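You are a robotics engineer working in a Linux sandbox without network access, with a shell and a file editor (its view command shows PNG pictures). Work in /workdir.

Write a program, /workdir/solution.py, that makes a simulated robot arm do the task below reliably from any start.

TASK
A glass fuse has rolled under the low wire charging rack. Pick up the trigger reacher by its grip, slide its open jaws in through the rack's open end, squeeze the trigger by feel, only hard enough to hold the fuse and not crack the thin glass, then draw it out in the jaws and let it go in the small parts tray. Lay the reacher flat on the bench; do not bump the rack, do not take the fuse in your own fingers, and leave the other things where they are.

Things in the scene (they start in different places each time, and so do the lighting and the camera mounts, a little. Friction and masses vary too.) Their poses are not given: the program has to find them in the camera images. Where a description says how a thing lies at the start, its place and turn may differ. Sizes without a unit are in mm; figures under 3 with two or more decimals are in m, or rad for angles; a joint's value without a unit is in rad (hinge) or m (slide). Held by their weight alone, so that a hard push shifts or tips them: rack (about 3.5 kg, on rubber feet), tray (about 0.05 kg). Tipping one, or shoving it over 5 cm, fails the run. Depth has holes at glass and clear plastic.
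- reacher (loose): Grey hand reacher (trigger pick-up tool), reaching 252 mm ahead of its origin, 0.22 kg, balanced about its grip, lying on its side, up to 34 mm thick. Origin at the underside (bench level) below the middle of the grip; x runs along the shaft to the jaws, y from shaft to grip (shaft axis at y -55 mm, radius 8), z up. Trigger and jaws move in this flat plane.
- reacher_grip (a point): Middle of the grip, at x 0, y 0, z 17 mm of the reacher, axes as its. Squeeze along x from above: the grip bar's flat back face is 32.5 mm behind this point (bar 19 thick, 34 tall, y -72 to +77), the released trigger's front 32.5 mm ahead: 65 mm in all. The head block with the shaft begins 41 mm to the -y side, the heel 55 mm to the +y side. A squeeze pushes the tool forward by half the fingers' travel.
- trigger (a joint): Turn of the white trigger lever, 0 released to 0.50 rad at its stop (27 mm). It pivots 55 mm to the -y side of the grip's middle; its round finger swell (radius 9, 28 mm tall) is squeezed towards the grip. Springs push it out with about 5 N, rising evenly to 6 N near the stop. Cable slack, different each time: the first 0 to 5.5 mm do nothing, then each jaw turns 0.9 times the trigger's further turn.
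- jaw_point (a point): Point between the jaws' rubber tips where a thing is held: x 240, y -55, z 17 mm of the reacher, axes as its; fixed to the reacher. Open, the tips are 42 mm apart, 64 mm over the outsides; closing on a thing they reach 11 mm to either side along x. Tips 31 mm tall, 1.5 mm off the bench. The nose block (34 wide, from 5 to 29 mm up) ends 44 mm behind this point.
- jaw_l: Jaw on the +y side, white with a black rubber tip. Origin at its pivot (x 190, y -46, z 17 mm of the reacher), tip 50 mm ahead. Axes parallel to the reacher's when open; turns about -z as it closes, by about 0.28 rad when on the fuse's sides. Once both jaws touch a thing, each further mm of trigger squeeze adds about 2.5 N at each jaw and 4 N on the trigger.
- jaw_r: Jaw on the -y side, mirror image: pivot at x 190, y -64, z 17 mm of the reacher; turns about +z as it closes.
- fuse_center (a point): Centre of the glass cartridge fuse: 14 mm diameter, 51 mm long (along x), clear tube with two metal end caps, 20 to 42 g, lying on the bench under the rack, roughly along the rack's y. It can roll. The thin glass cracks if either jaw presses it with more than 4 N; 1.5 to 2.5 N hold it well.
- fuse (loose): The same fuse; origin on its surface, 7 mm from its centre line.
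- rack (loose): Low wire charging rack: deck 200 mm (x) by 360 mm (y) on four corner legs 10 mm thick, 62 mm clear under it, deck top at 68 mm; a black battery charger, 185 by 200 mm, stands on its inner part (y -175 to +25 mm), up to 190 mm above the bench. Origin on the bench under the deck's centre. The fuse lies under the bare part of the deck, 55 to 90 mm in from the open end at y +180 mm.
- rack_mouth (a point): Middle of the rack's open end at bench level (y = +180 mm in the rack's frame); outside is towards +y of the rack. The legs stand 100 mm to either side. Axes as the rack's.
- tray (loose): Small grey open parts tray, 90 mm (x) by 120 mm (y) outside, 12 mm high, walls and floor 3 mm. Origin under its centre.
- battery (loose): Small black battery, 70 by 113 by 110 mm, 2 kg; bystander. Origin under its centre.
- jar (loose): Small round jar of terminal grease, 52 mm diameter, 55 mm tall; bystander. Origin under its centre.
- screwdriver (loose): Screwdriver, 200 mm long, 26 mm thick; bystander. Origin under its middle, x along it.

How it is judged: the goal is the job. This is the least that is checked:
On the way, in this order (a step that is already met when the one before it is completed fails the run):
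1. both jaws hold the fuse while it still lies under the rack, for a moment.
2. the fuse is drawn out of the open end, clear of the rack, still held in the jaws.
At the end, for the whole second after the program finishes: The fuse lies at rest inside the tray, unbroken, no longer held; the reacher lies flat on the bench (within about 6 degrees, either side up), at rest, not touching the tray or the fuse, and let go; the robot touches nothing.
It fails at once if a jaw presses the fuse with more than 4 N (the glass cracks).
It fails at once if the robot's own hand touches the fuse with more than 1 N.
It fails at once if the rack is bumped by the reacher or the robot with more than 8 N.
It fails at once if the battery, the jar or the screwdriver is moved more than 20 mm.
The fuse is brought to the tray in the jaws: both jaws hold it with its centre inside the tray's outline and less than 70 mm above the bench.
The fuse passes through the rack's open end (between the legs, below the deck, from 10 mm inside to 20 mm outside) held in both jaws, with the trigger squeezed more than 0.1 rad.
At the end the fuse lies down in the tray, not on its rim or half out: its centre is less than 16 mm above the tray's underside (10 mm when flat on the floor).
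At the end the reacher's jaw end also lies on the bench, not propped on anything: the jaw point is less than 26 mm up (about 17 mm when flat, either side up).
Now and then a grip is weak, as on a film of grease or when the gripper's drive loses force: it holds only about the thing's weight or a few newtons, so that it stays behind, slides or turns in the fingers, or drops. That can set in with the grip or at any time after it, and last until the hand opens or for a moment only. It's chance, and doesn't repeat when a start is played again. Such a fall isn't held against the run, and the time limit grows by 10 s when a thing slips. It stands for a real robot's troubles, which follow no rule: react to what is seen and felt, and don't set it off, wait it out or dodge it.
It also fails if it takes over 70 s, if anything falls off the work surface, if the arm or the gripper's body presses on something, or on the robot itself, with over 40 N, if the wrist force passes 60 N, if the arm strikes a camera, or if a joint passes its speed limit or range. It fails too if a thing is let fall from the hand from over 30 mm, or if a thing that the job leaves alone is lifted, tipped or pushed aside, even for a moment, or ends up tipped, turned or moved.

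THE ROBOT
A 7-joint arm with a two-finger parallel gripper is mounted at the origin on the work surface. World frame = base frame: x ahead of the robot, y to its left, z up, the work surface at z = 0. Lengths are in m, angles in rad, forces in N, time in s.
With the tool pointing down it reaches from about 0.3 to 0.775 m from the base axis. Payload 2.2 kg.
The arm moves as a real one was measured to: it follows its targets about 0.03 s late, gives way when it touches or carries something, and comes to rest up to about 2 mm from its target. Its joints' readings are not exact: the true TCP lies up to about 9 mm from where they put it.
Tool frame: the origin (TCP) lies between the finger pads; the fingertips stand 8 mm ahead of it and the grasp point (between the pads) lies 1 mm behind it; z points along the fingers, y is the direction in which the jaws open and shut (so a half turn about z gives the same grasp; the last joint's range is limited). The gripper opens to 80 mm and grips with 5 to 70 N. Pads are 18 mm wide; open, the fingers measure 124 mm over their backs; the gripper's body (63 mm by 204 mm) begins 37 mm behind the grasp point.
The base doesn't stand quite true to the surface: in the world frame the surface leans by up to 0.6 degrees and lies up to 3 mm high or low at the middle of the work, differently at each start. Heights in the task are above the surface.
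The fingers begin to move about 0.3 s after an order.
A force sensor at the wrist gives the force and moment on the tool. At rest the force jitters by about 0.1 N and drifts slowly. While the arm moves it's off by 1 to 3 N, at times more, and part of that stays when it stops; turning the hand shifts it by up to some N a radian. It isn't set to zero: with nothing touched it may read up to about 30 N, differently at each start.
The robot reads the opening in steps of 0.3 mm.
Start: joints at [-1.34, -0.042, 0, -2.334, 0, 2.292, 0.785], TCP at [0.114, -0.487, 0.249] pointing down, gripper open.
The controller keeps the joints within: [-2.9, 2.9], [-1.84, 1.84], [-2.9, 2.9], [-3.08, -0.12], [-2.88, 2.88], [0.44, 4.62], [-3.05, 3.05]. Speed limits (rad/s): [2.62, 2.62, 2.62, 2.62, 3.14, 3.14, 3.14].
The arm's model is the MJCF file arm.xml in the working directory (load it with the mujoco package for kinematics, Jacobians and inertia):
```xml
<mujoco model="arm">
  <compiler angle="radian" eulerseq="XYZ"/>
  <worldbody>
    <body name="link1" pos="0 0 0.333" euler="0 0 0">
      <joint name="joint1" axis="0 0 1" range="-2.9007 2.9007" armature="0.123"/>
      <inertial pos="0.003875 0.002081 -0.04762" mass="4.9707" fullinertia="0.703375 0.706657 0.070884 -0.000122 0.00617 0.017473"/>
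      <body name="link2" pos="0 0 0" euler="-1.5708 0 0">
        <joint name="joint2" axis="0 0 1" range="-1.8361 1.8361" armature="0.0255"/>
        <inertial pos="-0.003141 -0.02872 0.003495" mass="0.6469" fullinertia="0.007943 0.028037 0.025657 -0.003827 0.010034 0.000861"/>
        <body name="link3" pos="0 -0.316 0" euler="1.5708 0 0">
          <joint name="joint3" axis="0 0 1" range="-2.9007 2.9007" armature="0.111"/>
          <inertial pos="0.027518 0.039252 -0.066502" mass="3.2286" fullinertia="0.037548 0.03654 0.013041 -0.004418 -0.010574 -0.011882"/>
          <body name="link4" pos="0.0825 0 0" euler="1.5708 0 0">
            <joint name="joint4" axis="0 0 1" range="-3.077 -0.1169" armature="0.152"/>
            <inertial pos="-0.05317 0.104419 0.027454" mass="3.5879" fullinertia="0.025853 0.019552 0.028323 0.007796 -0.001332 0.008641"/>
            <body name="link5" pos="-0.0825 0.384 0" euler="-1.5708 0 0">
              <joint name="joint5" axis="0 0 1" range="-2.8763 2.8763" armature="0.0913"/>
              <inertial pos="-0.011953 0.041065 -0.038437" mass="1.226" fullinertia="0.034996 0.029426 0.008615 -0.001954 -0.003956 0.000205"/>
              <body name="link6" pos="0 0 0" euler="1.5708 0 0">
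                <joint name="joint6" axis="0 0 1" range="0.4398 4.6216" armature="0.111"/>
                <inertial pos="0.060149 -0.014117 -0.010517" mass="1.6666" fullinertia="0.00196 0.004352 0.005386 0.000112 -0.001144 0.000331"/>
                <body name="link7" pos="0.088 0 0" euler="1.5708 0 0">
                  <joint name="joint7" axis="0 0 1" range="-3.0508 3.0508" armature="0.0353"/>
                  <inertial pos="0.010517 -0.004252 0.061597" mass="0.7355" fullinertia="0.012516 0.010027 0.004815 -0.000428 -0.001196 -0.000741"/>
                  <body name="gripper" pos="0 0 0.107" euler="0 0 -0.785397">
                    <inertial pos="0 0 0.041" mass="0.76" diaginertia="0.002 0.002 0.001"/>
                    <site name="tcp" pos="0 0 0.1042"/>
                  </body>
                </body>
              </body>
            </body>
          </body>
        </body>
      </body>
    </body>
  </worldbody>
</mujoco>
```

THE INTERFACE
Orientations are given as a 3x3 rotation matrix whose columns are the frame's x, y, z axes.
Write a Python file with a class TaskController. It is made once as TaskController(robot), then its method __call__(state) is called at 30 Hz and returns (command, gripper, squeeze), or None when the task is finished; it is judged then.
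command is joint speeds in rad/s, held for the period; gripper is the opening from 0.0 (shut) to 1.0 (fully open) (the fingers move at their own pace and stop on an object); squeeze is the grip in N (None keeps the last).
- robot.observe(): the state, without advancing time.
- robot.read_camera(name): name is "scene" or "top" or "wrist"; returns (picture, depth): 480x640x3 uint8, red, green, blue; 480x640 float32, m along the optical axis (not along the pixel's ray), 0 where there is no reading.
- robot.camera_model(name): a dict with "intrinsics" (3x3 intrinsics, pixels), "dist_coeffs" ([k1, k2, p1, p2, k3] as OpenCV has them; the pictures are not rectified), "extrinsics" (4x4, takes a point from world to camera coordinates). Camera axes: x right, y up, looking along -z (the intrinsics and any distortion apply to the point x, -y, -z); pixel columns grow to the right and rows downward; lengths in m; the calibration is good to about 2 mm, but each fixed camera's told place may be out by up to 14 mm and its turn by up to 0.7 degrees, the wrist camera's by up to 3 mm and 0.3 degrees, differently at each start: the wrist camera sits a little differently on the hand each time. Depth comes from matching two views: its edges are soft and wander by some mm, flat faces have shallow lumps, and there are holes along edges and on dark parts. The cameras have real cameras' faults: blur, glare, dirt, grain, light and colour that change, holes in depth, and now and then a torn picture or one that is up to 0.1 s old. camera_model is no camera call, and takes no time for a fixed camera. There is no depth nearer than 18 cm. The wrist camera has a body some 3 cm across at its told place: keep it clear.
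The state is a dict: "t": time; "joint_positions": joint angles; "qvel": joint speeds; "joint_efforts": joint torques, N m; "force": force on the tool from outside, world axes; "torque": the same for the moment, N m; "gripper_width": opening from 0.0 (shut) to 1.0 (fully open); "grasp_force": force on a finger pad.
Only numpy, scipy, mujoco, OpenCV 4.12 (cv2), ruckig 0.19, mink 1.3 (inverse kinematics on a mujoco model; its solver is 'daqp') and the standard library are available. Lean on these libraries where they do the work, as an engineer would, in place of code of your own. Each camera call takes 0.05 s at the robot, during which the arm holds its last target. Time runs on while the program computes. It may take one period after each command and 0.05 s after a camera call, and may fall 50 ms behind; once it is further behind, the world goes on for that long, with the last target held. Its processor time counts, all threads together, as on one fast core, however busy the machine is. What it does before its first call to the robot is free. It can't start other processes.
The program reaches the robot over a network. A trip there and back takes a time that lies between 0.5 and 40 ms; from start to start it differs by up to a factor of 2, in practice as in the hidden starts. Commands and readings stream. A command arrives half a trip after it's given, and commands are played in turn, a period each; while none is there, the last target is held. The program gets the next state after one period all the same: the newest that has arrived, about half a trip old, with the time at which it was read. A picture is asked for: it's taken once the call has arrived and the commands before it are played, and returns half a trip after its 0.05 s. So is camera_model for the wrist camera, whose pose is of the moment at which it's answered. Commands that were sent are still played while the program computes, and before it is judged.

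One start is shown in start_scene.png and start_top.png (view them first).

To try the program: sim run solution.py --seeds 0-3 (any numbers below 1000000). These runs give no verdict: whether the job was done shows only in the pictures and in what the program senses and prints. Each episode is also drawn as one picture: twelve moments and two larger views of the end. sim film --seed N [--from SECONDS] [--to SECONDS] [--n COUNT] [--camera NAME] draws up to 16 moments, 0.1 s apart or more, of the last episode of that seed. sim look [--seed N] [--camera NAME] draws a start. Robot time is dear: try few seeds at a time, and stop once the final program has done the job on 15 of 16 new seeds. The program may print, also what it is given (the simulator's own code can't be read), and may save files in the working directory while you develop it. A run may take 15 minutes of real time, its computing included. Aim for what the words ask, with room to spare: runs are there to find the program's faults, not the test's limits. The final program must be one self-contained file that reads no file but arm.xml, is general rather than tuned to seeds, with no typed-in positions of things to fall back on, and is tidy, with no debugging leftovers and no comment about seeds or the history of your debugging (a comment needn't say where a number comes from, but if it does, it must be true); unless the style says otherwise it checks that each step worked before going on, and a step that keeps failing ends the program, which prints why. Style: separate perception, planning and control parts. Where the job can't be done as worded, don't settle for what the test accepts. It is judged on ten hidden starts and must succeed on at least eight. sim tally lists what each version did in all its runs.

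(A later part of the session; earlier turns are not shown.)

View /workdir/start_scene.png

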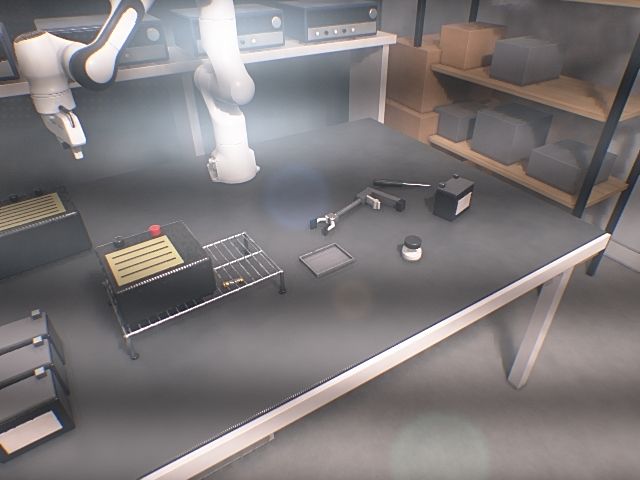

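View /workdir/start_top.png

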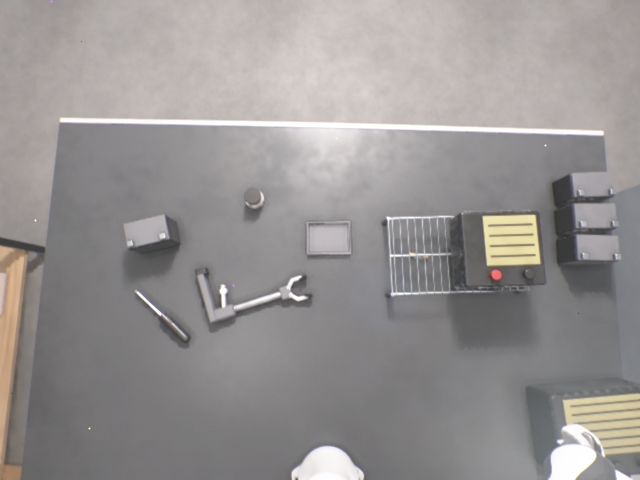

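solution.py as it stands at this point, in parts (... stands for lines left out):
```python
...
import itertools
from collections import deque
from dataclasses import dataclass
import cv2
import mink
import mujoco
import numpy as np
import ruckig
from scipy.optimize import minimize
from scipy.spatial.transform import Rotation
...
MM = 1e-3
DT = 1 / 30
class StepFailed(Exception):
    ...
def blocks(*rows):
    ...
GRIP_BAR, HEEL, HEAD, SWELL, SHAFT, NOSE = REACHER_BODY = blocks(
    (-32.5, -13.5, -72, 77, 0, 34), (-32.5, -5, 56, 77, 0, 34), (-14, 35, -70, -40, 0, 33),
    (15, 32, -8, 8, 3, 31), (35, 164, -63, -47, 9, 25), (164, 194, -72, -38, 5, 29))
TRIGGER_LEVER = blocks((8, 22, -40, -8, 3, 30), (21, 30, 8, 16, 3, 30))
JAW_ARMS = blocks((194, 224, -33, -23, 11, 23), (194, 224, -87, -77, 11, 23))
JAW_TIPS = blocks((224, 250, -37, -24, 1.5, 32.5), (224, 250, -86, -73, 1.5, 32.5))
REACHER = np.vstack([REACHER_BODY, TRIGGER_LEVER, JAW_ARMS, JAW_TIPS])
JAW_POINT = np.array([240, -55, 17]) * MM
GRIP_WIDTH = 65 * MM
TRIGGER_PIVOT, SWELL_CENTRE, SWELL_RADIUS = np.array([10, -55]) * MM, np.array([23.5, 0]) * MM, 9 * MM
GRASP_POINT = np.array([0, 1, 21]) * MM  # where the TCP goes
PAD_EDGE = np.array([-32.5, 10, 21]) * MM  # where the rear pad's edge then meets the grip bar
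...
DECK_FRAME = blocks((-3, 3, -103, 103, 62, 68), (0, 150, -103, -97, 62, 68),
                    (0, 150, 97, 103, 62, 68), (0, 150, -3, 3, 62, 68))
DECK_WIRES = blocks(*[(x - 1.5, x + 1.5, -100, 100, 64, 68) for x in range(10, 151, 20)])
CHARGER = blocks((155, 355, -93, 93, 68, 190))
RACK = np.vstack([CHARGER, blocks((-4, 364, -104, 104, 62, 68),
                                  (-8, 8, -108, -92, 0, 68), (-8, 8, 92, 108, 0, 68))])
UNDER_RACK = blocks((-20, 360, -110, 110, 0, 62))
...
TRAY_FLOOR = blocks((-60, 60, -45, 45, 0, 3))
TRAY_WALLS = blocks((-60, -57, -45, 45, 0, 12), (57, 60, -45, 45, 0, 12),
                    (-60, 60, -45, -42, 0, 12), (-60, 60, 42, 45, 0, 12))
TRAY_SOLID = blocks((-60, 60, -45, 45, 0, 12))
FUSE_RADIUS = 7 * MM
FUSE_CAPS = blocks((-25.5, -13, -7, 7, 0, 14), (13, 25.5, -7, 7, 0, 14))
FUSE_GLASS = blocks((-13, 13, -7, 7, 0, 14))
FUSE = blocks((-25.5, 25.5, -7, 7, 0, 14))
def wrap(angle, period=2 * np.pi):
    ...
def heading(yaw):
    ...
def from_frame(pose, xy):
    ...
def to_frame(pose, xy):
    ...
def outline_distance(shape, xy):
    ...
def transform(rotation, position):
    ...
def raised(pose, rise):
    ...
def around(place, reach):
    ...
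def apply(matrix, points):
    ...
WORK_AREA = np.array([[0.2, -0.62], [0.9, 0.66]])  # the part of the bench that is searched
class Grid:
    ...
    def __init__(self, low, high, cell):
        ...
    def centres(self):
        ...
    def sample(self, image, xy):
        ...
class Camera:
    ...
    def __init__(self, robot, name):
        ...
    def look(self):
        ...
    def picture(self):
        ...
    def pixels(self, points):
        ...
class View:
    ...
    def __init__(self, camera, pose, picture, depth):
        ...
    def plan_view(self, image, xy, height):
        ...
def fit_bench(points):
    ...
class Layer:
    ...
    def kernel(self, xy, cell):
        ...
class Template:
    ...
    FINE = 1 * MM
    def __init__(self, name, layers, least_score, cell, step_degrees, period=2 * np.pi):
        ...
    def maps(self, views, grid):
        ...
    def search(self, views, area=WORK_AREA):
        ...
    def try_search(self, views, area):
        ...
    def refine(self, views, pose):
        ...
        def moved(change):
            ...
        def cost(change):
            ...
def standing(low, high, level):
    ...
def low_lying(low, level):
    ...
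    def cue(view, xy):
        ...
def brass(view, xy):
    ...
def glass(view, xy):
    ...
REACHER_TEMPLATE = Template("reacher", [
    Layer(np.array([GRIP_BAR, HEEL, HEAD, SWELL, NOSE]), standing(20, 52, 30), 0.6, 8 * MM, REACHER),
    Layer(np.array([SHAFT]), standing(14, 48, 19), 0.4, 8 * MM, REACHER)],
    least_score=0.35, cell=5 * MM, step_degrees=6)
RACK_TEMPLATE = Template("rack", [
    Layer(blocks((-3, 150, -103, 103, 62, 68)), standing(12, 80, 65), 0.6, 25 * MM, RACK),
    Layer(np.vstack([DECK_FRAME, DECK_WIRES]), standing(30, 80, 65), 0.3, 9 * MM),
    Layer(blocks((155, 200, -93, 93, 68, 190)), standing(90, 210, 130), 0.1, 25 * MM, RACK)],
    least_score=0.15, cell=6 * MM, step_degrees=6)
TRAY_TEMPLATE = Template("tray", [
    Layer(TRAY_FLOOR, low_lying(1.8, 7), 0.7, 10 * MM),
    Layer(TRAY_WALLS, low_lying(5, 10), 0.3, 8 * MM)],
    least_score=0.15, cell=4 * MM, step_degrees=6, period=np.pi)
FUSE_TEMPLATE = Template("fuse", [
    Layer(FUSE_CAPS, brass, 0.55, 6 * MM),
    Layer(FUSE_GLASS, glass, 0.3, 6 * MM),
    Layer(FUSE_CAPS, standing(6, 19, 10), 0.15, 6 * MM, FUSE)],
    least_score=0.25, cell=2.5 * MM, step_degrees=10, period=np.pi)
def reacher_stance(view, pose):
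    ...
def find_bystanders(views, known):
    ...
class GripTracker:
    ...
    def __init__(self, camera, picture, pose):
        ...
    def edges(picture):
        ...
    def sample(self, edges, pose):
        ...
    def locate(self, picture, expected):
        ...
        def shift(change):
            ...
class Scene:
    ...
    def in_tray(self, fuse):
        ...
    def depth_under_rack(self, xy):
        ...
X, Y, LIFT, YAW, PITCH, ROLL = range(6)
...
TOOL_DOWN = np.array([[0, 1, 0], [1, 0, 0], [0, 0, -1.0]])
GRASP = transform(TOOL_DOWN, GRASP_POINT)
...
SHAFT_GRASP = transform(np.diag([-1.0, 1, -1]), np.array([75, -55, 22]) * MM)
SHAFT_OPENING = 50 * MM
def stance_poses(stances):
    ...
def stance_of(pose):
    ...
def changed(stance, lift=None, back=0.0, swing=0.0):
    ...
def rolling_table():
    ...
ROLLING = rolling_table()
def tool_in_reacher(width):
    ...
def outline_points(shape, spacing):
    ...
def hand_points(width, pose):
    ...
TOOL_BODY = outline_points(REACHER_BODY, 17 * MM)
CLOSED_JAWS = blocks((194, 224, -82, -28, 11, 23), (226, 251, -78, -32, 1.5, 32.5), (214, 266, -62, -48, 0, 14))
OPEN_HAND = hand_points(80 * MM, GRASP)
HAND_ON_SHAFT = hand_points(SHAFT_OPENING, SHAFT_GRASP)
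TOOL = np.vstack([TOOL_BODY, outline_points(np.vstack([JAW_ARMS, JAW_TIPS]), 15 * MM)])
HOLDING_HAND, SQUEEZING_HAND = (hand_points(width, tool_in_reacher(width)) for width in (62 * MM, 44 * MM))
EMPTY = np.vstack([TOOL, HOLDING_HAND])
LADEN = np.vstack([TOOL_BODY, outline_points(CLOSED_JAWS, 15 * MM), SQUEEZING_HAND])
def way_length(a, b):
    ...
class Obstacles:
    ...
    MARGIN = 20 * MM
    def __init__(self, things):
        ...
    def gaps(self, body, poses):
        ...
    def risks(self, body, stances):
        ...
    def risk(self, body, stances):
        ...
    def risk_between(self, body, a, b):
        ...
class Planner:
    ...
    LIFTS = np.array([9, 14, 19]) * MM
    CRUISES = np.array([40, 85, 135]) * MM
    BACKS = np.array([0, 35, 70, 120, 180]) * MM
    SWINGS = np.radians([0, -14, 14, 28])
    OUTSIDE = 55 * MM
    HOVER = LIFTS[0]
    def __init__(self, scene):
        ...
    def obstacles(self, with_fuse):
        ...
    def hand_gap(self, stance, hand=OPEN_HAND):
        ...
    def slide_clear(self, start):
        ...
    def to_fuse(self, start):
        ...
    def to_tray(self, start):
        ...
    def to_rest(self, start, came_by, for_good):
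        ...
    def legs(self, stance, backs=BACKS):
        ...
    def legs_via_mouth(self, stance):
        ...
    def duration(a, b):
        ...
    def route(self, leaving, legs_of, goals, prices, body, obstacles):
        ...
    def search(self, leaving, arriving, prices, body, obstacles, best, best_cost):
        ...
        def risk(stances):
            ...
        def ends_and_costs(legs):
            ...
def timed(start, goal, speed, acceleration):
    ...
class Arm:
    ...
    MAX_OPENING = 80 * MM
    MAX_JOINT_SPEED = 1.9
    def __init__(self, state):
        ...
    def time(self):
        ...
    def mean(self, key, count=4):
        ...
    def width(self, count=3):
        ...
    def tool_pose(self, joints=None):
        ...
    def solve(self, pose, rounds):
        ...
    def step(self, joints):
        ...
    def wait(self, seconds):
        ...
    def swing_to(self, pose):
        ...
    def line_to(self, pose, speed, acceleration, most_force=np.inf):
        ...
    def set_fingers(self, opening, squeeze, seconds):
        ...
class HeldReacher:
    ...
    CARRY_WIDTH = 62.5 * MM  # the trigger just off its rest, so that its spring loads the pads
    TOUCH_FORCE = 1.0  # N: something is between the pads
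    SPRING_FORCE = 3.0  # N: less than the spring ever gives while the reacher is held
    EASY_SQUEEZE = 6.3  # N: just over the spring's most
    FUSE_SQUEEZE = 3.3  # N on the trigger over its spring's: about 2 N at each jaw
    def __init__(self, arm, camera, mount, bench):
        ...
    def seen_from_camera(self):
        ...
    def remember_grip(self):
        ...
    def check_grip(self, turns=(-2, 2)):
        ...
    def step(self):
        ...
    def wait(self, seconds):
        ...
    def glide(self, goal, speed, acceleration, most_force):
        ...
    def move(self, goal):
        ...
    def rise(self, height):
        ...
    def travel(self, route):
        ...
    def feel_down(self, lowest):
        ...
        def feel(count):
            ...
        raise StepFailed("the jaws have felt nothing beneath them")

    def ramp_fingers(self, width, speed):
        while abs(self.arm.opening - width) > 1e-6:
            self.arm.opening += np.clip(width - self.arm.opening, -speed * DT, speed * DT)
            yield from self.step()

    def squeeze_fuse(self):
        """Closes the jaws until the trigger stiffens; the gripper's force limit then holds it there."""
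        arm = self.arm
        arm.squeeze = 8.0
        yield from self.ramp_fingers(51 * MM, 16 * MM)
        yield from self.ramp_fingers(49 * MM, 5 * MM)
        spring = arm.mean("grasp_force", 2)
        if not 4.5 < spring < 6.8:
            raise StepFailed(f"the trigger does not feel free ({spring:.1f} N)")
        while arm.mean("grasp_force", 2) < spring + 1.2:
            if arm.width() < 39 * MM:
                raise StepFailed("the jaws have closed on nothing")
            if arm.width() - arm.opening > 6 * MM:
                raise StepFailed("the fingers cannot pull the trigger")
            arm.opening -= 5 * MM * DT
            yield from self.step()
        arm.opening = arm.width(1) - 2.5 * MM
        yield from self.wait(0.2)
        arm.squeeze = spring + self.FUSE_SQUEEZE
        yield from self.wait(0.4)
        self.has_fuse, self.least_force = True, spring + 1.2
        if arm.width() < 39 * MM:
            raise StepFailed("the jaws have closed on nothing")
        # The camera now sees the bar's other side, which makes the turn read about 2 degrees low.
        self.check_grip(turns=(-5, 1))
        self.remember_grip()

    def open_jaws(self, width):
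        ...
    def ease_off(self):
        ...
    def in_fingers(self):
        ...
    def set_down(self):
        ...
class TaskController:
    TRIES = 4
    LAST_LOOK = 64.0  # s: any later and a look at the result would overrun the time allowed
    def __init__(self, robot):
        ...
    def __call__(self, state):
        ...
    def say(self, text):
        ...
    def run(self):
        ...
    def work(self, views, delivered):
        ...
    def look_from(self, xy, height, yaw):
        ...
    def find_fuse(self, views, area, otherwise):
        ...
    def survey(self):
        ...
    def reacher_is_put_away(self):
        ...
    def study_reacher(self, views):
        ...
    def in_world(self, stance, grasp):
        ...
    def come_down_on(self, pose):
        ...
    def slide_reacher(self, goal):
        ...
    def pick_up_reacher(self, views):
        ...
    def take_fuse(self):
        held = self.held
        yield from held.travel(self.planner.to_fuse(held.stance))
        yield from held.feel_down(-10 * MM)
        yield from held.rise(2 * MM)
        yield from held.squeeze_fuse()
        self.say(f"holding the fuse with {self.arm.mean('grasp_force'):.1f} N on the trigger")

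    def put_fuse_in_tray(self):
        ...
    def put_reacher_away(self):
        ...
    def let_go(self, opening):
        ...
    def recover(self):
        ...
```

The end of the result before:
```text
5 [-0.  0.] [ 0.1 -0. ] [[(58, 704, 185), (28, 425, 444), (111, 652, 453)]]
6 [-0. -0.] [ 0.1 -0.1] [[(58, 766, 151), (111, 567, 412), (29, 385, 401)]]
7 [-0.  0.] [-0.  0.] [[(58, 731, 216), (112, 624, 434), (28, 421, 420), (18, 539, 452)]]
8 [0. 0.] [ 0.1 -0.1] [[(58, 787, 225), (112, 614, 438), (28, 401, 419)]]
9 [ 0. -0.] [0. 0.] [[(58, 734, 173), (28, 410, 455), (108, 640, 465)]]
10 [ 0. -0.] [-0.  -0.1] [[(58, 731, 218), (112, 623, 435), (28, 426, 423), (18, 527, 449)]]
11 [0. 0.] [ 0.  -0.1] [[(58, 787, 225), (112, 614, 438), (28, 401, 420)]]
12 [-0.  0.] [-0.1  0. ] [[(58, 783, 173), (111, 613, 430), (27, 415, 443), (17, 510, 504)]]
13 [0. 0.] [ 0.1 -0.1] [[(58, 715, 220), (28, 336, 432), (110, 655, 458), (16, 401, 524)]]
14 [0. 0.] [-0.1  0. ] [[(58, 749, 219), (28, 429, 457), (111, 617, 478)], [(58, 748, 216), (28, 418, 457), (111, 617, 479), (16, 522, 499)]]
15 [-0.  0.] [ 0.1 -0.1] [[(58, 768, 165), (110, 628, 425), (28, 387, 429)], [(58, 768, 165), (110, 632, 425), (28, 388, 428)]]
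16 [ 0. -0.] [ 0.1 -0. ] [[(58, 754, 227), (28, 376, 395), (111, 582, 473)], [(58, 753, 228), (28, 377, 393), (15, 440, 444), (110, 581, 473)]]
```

```bash
cd /workdir; sim run solution.py --seeds 100-107
```

```text
seed 100: ran (35.13 s, 1.34 s of it while the program computed)
  peaks (forces smoothed over 0.04 s; joint_speed as a share of its limit): {'wrist_N': 6.62, 'joint_speed': 0.71}
  printed:
      9.1 s: holding the reacher
     17.2 s: holding the fuse with 8.9 N on the trigger
     24.6 s: let the fuse go in the tray
     31.0 s: laid the reacher down
     33.4 s: done: the fuse lies in the tray and the reacher on the bench
seed 101: ran (37.57 s, 1.4 s of it while the program computed)
  peaks (forces smoothed over 0.04 s; joint_speed as a share of its limit): {'wrist_N': 6.62, 'joint_speed': 0.71}
  printed:
      9.1 s: holding the reacher
     18.5 s: holding the fuse with 8.8 N on the trigger
     26.9 s: let the fuse go in the tray
     33.5 s: laid the reacher down
     35.9 s: done: the fuse lies in the tray and the reacher on the bench
seed 102: ran (36.71 s, 1.44 s of it while the program computed)
  peaks (forces smoothed over 0.04 s; joint_speed as a share of its limit): {'wrist_N': 6.27, 'joint_speed': 0.71}
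  printed:
      9.4 s: holding the reacher
     18.6 s: holding the fuse with 8.9 N on the trigger
     26.3 s: let the fuse go in the tray
     32.6 s: laid the reacher down
     35.0 s: done: the fuse lies in the tray and the reacher on the bench
seed 103: ran (34.61 s, 1.35 s of it while the program computed)
  peaks (forces smoothed over 0.04 s; joint_speed as a share of its limit): {'wrist_N': 7.35, 'joint_speed': 0.71}
  printed:
      9.2 s: holding the reacher
     16.8 s: holding the fuse with 8.9 N on the trigger
     24.3 s: let the fuse go in the tray
     30.5 s: laid the reacher down
     32.9 s: done: the fuse lies in the tray and the reacher on the bench
seed 104: ran (40.91 s, 3.99 s of it while the program computed)
  peaks (forces smoothed over 0.04 s; joint_speed as a share of its limit): {'wrist_N': 6.13, 'joint_speed': 0.72}
  printed:
      9.2 s: holding the reacher
     17.3 s: holding the fuse with 8.8 N on the trigger
     27.8 s: let the fuse go in the tray
     36.7 s: laid the reacher down
     39.2 s: done: the fuse lies in the tray and the reacher on the bench
seed 105: ran (35.61 s, 1.23 s of it while the program computed)
  peaks (forces smoothed over 0.04 s; joint_speed as a share of its limit): {'wrist_N': 6.07, 'joint_speed': 0.71}
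  printed:
      9.3 s: holding the reacher
     17.5 s: holding the fuse with 8.9 N on the trigger
     25.1 s: let the fuse go in the tray
     31.4 s: laid the reacher down
     33.9 s: done: the fuse lies in the tray and the reacher on the bench
seed 106: ran (49.3 s, 2.43 s of it while the program computed)
  peaks (forces smoothed over 0.04 s; joint_speed as a share of its limit): {'wrist_N': 6.21, 'joint_speed': 0.71}
  printed:
      6.6 s: sliding the reacher to where the hand has room at its grip
     17.6 s: holding the reacher
     30.2 s: holding the fuse with 8.8 N on the trigger
     38.4 s: let the fuse go in the tray
     45.1 s: laid the reacher down
     47.6 s: done: the fuse lies in the tray and the reacher on the bench
seed 107: ran (39.23 s, 1.43 s of it while the program computed)
  peaks (forces smoothed over 0.04 s; joint_speed as a share of its limit): {'wrist_N': 6.13, 'joint_speed': 0.71}
  printed:
     10.0 s: holding the reacher
     19.1 s: holding the fuse with 8.9 N on the trigger
     28.6 s: let the fuse go in the tray
     35.0 s: laid the reacher down
     37.5 s: done: the fuse lies in the tray and the reacher on the bench
seed 100 drawn, picture: /workdir/pics/film_26_100.png
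seed 101 drawn, picture: /workdir/pics/film_26_101.png
seed 102 drawn, picture: /workdir/pics/film_26_102.png
seed 103 drawn, picture: /workdir/pics/film_26_103.png
seed 104 drawn, picture: /workdir/pics/film_26_104.png
seed 105 drawn, picture: /workdir/pics/film_26_105.png
seed 106 drawn, picture: /workdir/pics/film_26_106.png
seed 107 drawn, picture: /workdir/pics/film_26_107.png
8 run
```

```bash
cd /workdir; sim run solution.py --seeds 108-115; python -c "
import cv2,numpy as np,glob
for n,r in (('v',range(100,108)),('v1',range(108,116))):
  ims=[cv2.resize(cv2.imread(glob.glob(f'pics/film_*_{s}.png')[0])[675:],None,fx=.8,fy=.8) for s in r]
  cv2.imwrite(f'pics/{n}.png',np.vstack([np.hstack(ims[i:i+2]) for i in range(0,8,2)]))"
```

View /workdir/pics/v.png

View /workdir/pics/v1.png

```text
seed 108: ran (34.89 s, 1.36 s of it while the program computed)
  peaks (forces smoothed over 0.04 s; joint_speed as a share of its limit): {'wrist_N': 5.79, 'joint_speed': 0.71}
  printed:
      9.1 s: holding the reacher
     17.0 s: holding the fuse with 8.8 N on the trigger
     24.5 s: let the fuse go in the tray
     30.8 s: laid the reacher down
     33.2 s: done: the fuse lies in the tray and the reacher on the bench
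seed 109: ran (39.82 s, 2.93 s of it while the program computed)
  peaks (forces smoothed over 0.04 s; joint_speed as a share of its limit): {'wrist_N': 7.07, 'joint_speed': 0.71}
  printed:
      9.4 s: holding the reacher
     22.3 s: holding the fuse with 8.8 N on the trigger
     29.7 s: let the fuse go in the tray
     35.7 s: laid the reacher down
     38.1 s: done: the fuse lies in the tray and the reacher on the bench
seed 110: ran (36.18 s, 1.85 s of it while the program computed)
  peaks (forces smoothed over 0.04 s; joint_speed as a share of its limit): {'wrist_N': 7.46, 'joint_speed': 0.71}
  printed:
      9.2 s: holding the reacher
     18.3 s: holding the fuse with 8.8 N on the trigger
     25.6 s: let the fuse go in the tray
     32.1 s: laid the reacher down
     34.5 s: done: the fuse lies in the tray and the reacher on the bench
seed 111: ran (37.04 s, 1.34 s of it while the program computed)
  peaks (forces smoothed over 0.04 s; joint_speed as a share of its limit): {'wrist_N': 6.6, 'joint_speed': 0.71}
  printed:
      9.6 s: holding the reacher
     18.5 s: holding the fuse with 8.9 N on the trigger
     26.8 s: let the fuse go in the tray
     33.0 s: laid the reacher down
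     35.3 s: done: the fuse lies in the tray and the reacher on the bench
seed 112: ran (37.56 s, 1.27 s of it while the program computed)
  peaks (forces smoothed over 0.04 s; joint_speed as a share of its limit): {'wrist_N': 7.3, 'joint_speed': 0.72}
  printed:
      9.3 s: holding the reacher
     18.2 s: holding the fuse with 8.9 N on the trigger
     26.7 s: let the fuse go in the tray
     33.3 s: laid the reacher down
     35.8 s: done: the fuse lies in the tray and the reacher on the bench
seed 113: ran (38.76 s, 1.32 s of it while the program computed)
  peaks (forces smoothed over 0.04 s; joint_speed as a share of its limit): {'wrist_N': 5.79, 'joint_speed': 0.77}
  printed:
      9.7 s: holding the reacher
     19.0 s: holding the fuse with 8.8 N on the trigger
     27.9 s: let the fuse go in the tray
     34.5 s: laid the reacher down
     37.0 s: done: the fuse lies in the tray and the reacher on the bench
seed 114: ran (37.28 s, 1.31 s of it while the program computed)
  peaks (forces smoothed over 0.04 s; joint_speed as a share of its limit): {'wrist_N': 5.96, 'joint_speed': 0.71}
  printed:
      9.5 s: holding the reacher
     17.9 s: holding the fuse with 8.9 N on the trigger
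     26.8 s: let the fuse go in the tray
     33.1 s: laid the reacher down
     35.6 s: done: the fuse lies in the tray and the reacher on the bench
seed 115: ran (37.28 s, 1.47 s of it while the program computed)
  peaks (forces smoothed over 0.04 s; joint_speed as a share of its limit): {'wrist_N': 6.81, 'joint_speed': 0.71}
  printed:
      9.7 s: holding the reacher
     17.4 s: holding the fuse with 8.8 N on the trigger
     26.9 s: let the fuse go in the tray
     33.1 s: laid the reacher down
     35.6 s: done: the fuse lies in the tray and the reacher on the bench
seed 108 drawn, picture: /workdir/pics/film_34_108.png
seed 109 drawn, picture: /workdir/pics/film_34_109.png
seed 110 drawn, picture: /workdir/pics/film_34_110.png
seed 111 drawn, picture: /workdir/pics/film_34_111.png
seed 112 drawn, picture: /workdir/pics/film_34_112.png
seed 113 drawn, picture: /workdir/pics/film_34_113.png
seed 114 drawn, picture: /workdir/pics/film_34_114.png
seed 115 drawn, picture: /workdir/pics/film_34_115.png
8 run
```

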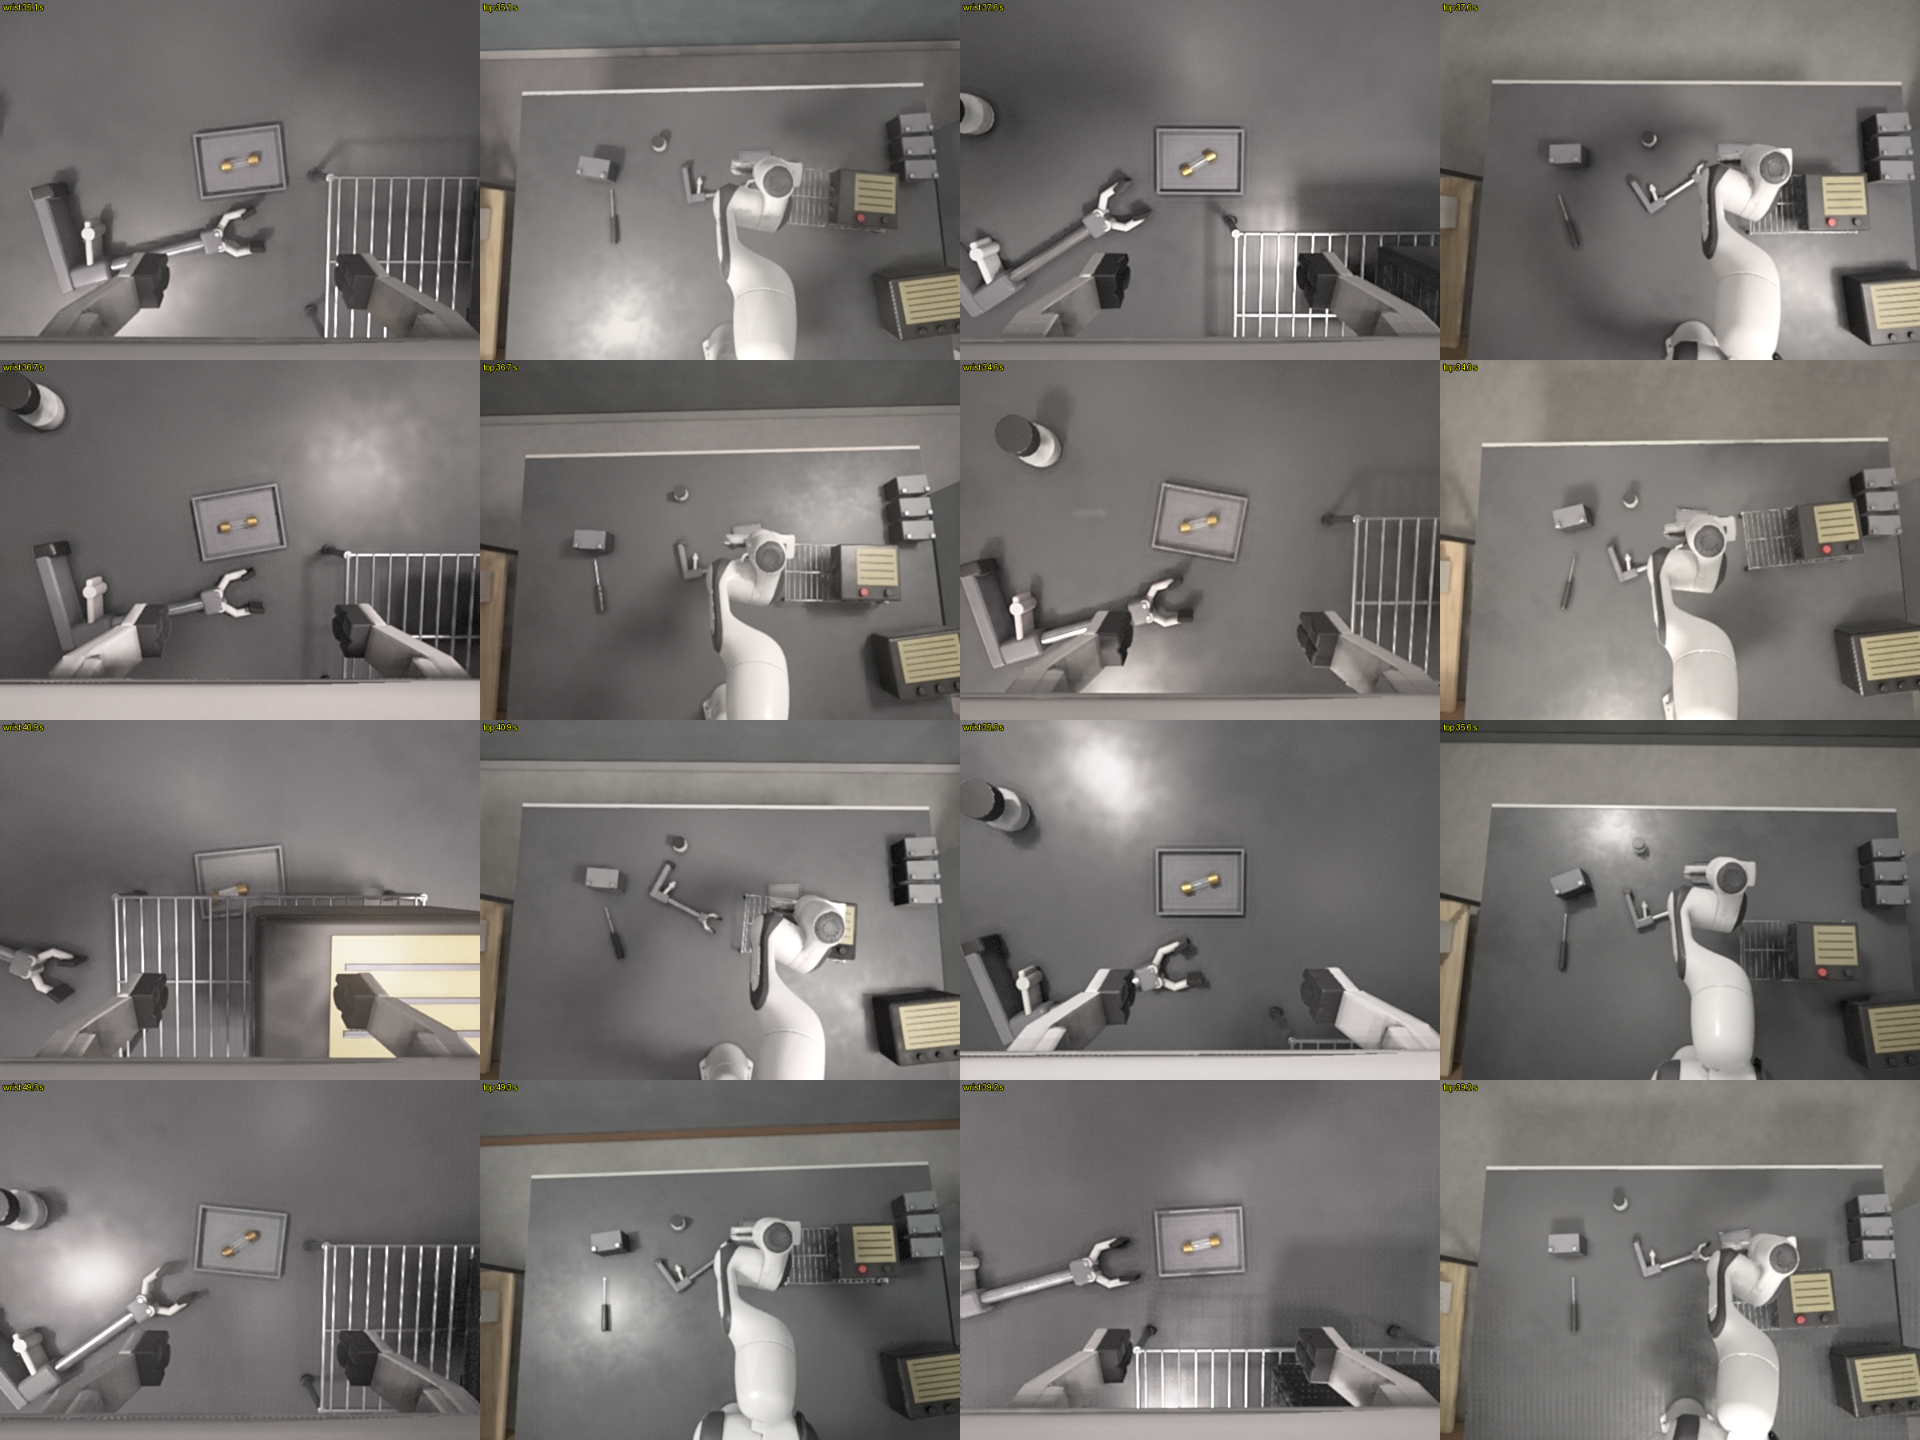

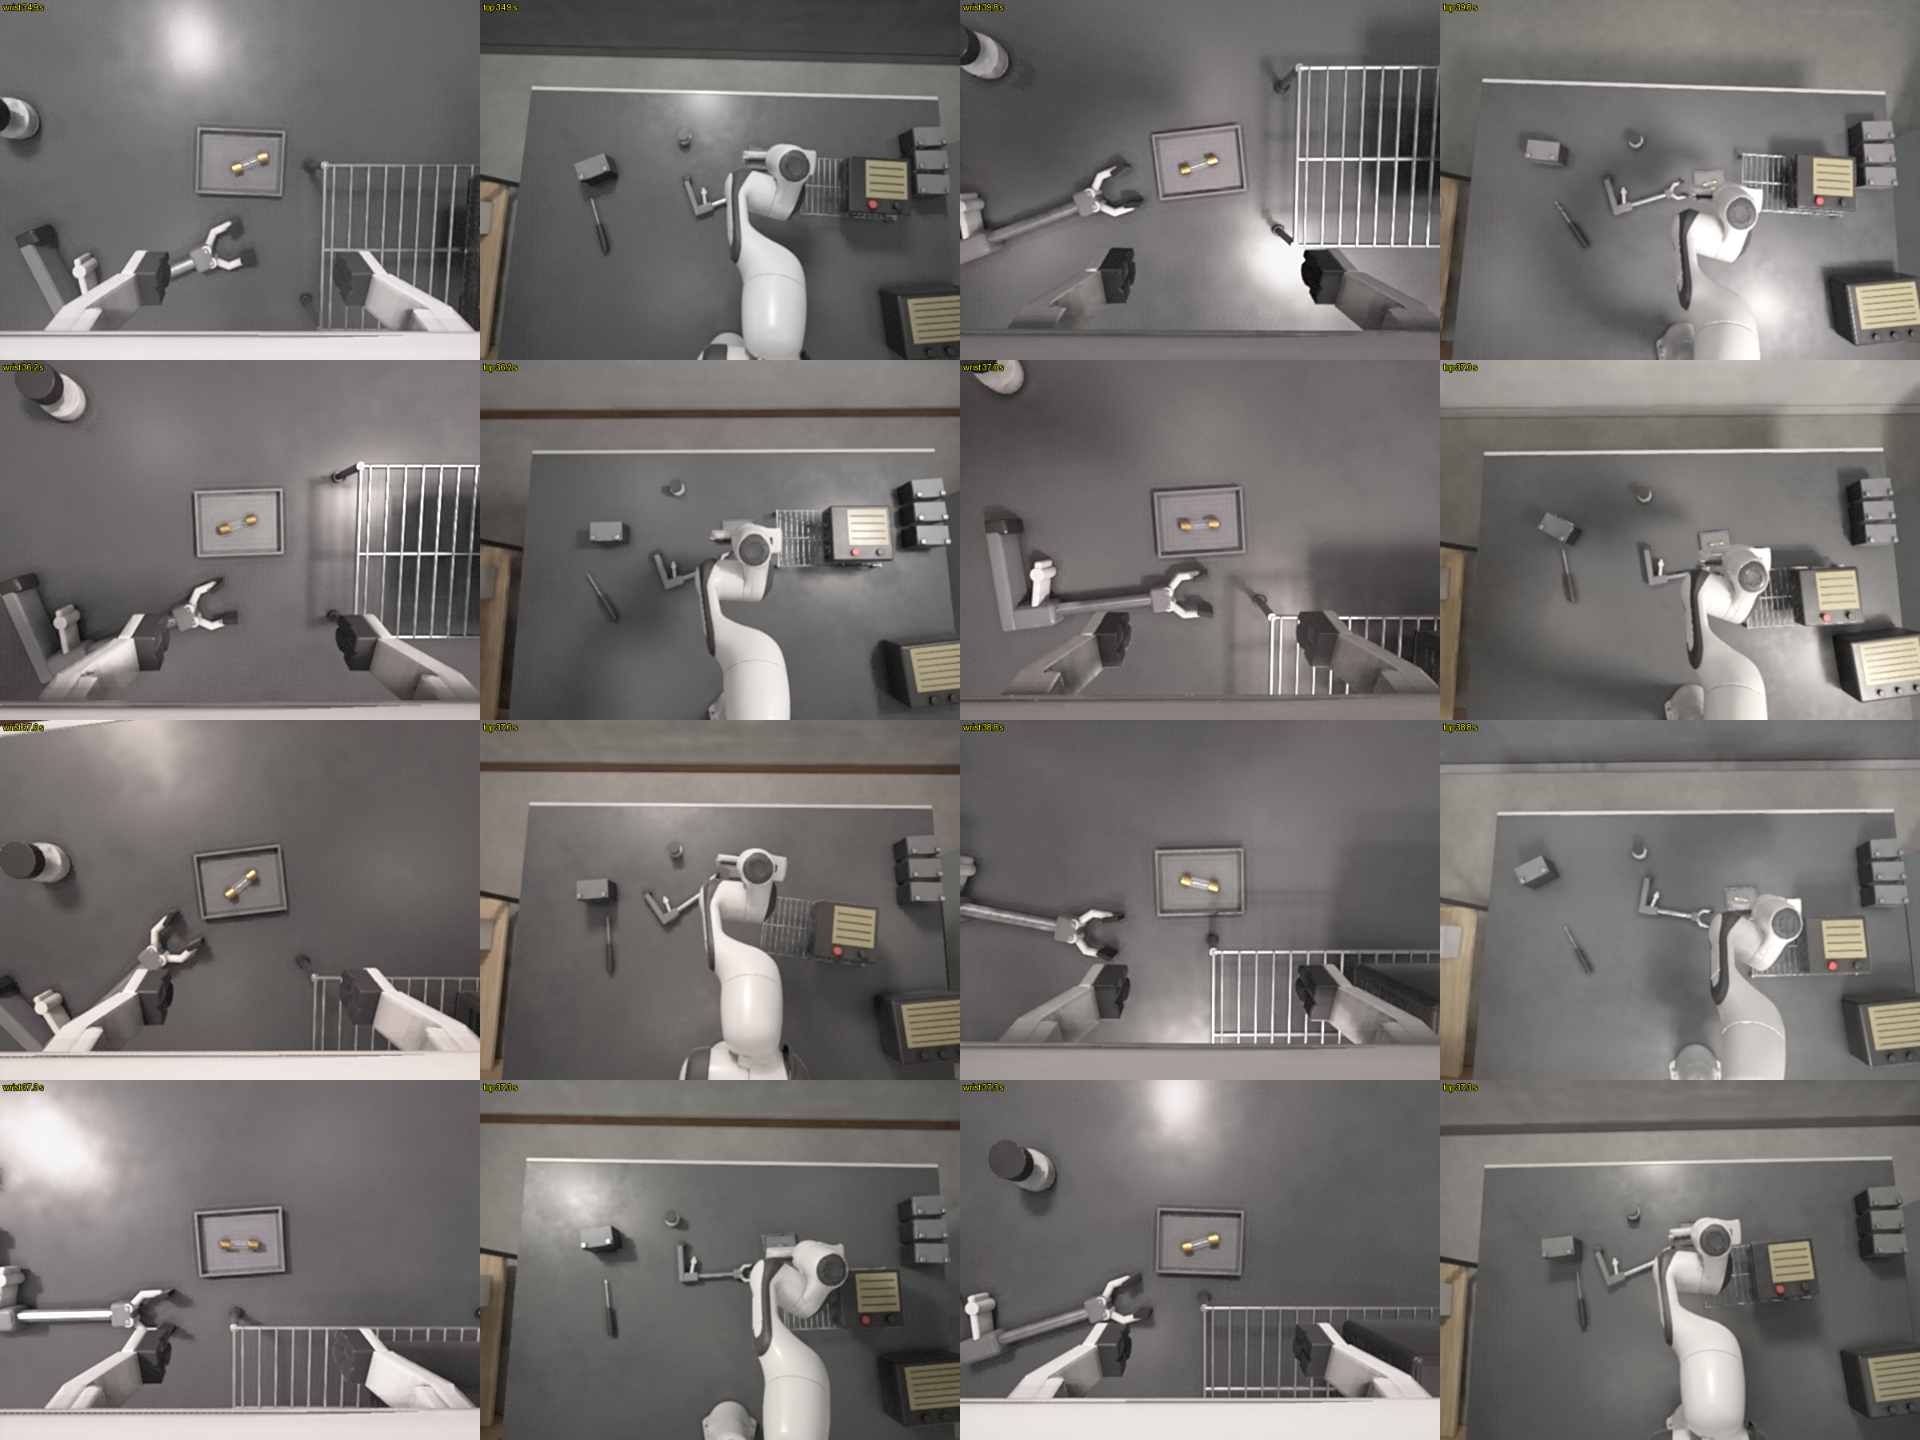

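```bash
cd /workdir; for s in $(seq 100 115); do sim film --seed $s --n 2 --camera top; done > films.txt; head -2 films.txt; python - <<'E'
import cv2,numpy as np,re
fs=re.findall(r'/workdir/\S+png',open('/workdir/films.txt').read());out=[]
for f in fs:
    im=cv2.imread(f);h,w=im.shape[:2]
    if w>h*2: a,b=im[:,:w//2],im[:,w//2:]
    else: a,b=im[:h//2],im[h//2:]
    a,b=[cv2.cvtColor(x,cv2.COLOR_BGR2GRAY) for x in (a,b)];o=cv2.resize(np.dstack([a,a,b]),(640,480));out.append(o[110:380,90:570])
print(im.shape,len(out));cv2.imwrite('/workdir/pics/v.png',np.vstack([np.hstack(out[i:i+4]) for i in range(0,16,4)]))
E
cat > mock.py <<'E'
import pickle
from solution import *
L,P,S=pickle.load(open('data/r13.pkl','rb'))
class R:
    def observe(s): return L[0]
    def camera_model(s,n): return P[0]['cm']
    def read_camera(s,n): return P[-3]['im'],None
for name,tag,force,fuse in (('slip, fuse held','open_jaws',8.8,True),('slack','open_jaws',5.,True),('dropped','open_jaws',0.,True),('no fuse','squeeze_fuse',4.5,False),('not held','squeeze_fuse',0,None)):
    c=TaskController(R());l=next(x for x in L if x['tag']==tag);st=dict(l,grasp_force=force);c.scene=Scene(**S[-1]);c.planner=Planner(c.scene);a=c.arm
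    a.target,a.opening,a.squeeze=l['qc'],l['op'],l['sq'];a.history.extend([st]*30)
    if fuse is not None: c.held=HeldReacher(a,c.camera,c.mount,c.scene.bench);c.held.has_fuse=fuse;c.held.least_force=6.9 if fuse else 3
    cmds=list(c.recover());print(name,'%.1f s'%(len(cmds)*DT),'squeeze',{round(float(x[2]),1) for x in cmds},'max speed %.2f'%max(abs(x[0]).max() for x in cmds),'end z %.3f'%a.tool_pose()[2,3])
E
python mock.py; sim tally solution.py; grep -n -i "seed\|debug\|pickle\|open(" solution.py; wc -l solution.py
```

View /workdir/pics/v.png

```text
picture: /workdir/pics/part_0_100.png
picture: /workdir/pics/part_1_101.png
(450, 1200, 3) 16
slip, fuse held 5.4 s squeeze {8.9} max speed 0.94 end z 0.170
slack 5.4 s squeeze {6.3} max speed 0.94 end z 0.170
dropped 1.6 s squeeze {6.3} max speed 0.54 end z 0.170
no fuse 3.3 s squeeze {6.3} max speed 1.00 end z 0.170
not held 1.5 s squeeze {8.0} max speed 0.94 end z 0.170
version 1, probe0.py: 1 runs, on seeds 0; peak wrist force 0 N, highest fall 0 mm, largest shift of a thing to be left alone 0 mm
version 2, probe1.py: 4 runs, on seeds 0,6,9,11; peak wrist force 5 N, highest fall 0 mm, largest shift of a thing to be left alone 0 mm
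version 3, exp.py: 1 runs, on seeds 0; peak wrist force 5 N, highest fall 0 mm, largest shift of a thing to be left alone 0 mm
version 4, dev.py: 5 runs, on seeds 0,6,14,28-29; peak wrist force 6 N, highest fall 1 mm, largest shift of a thing to be left alone 0 mm
version 5, dev.py: 4 runs, on seeds 5,7,14,29; peak wrist force 7 N, highest fall 0 mm, largest shift of a thing to be left alone 0 mm
version 6, inj.py: 1 runs, on seeds 1; peak wrist force 7 N, highest fall 1 mm, largest shift of a thing to be left alone 0 mm
version 7, inj.py: 1 runs, on seeds 2; peak wrist force 6 N, highest fall 71 mm, largest shift of a thing to be left alone 0 mm
version 8, inj.py: 1 runs, on seeds 3; peak wrist force 7 N, highest fall 36 mm, largest shift of a thing to be left alone 0 mm
version 9, solution.py as it stands: 16 runs, on seeds 100-115; peak wrist force 8 N, highest fall 1 mm, largest shift of a thing to be left alone 0 mm
1208 solution.py
```

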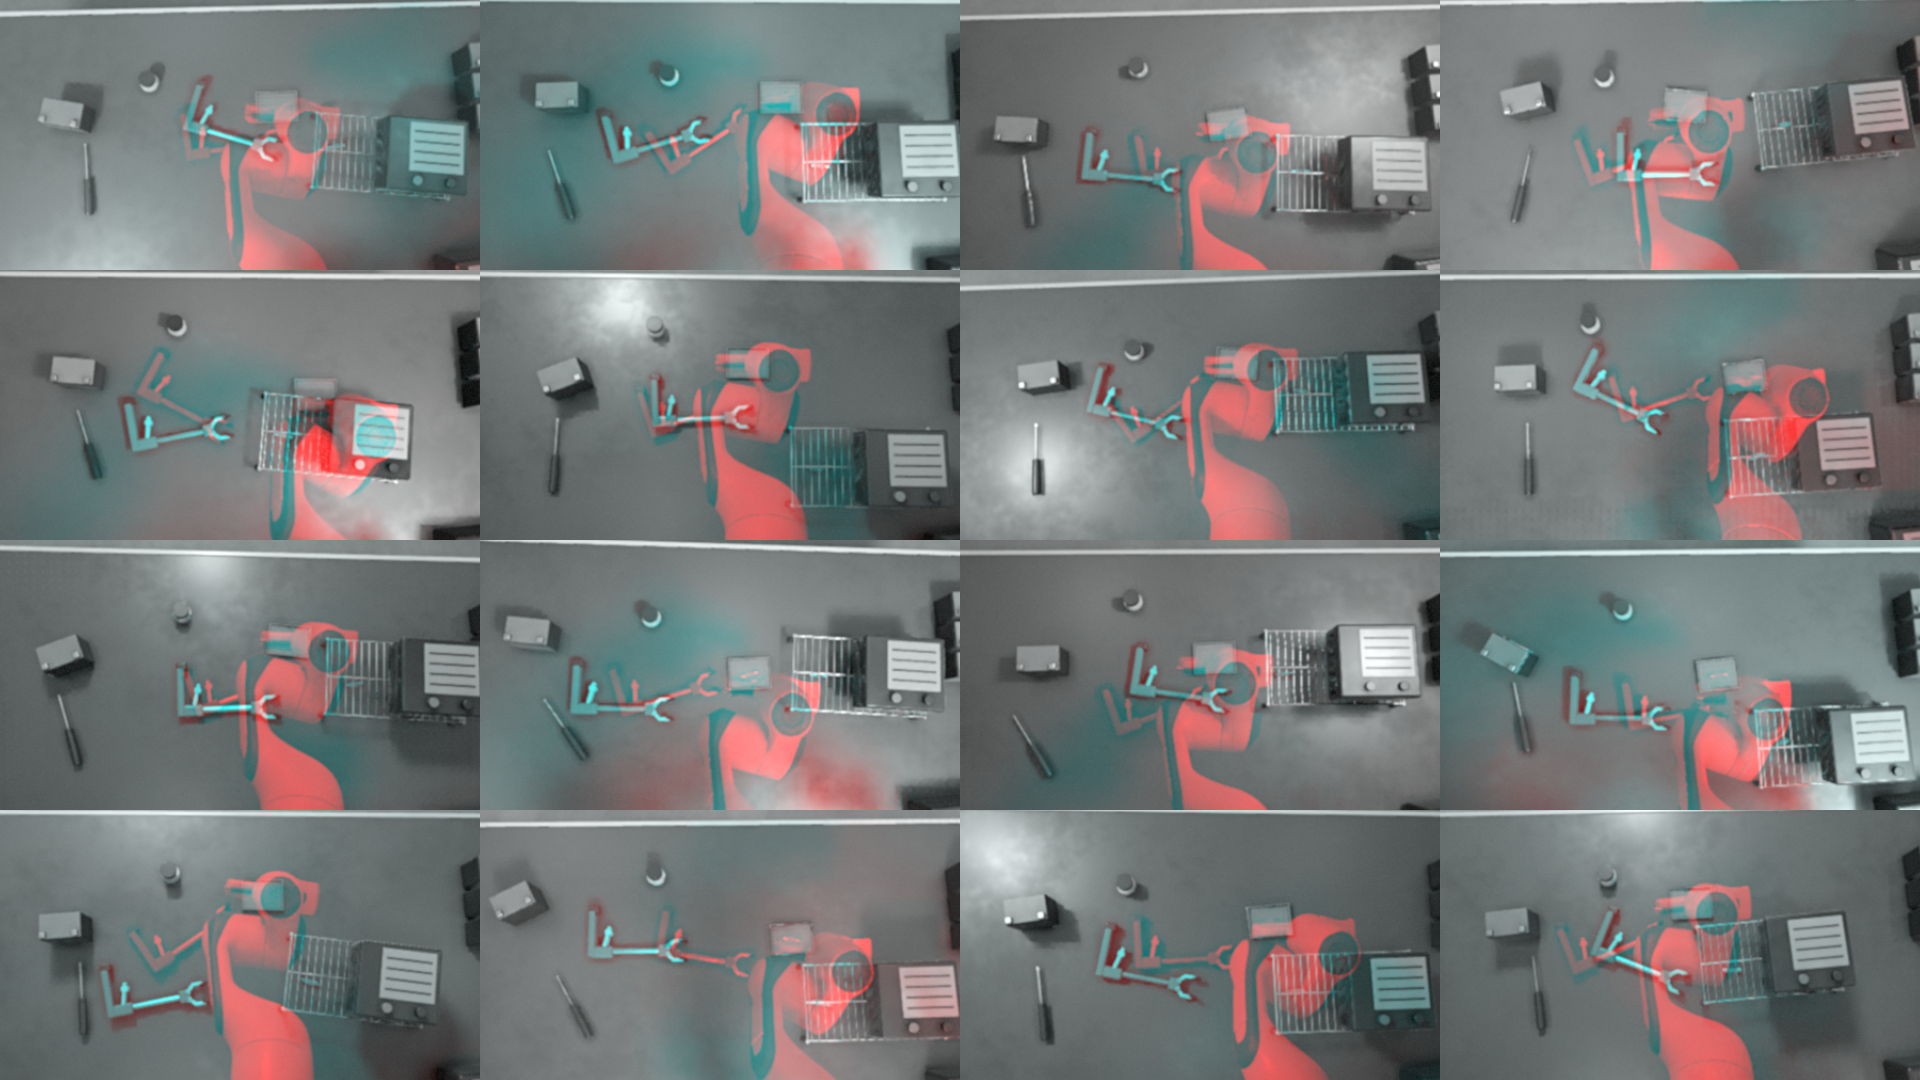

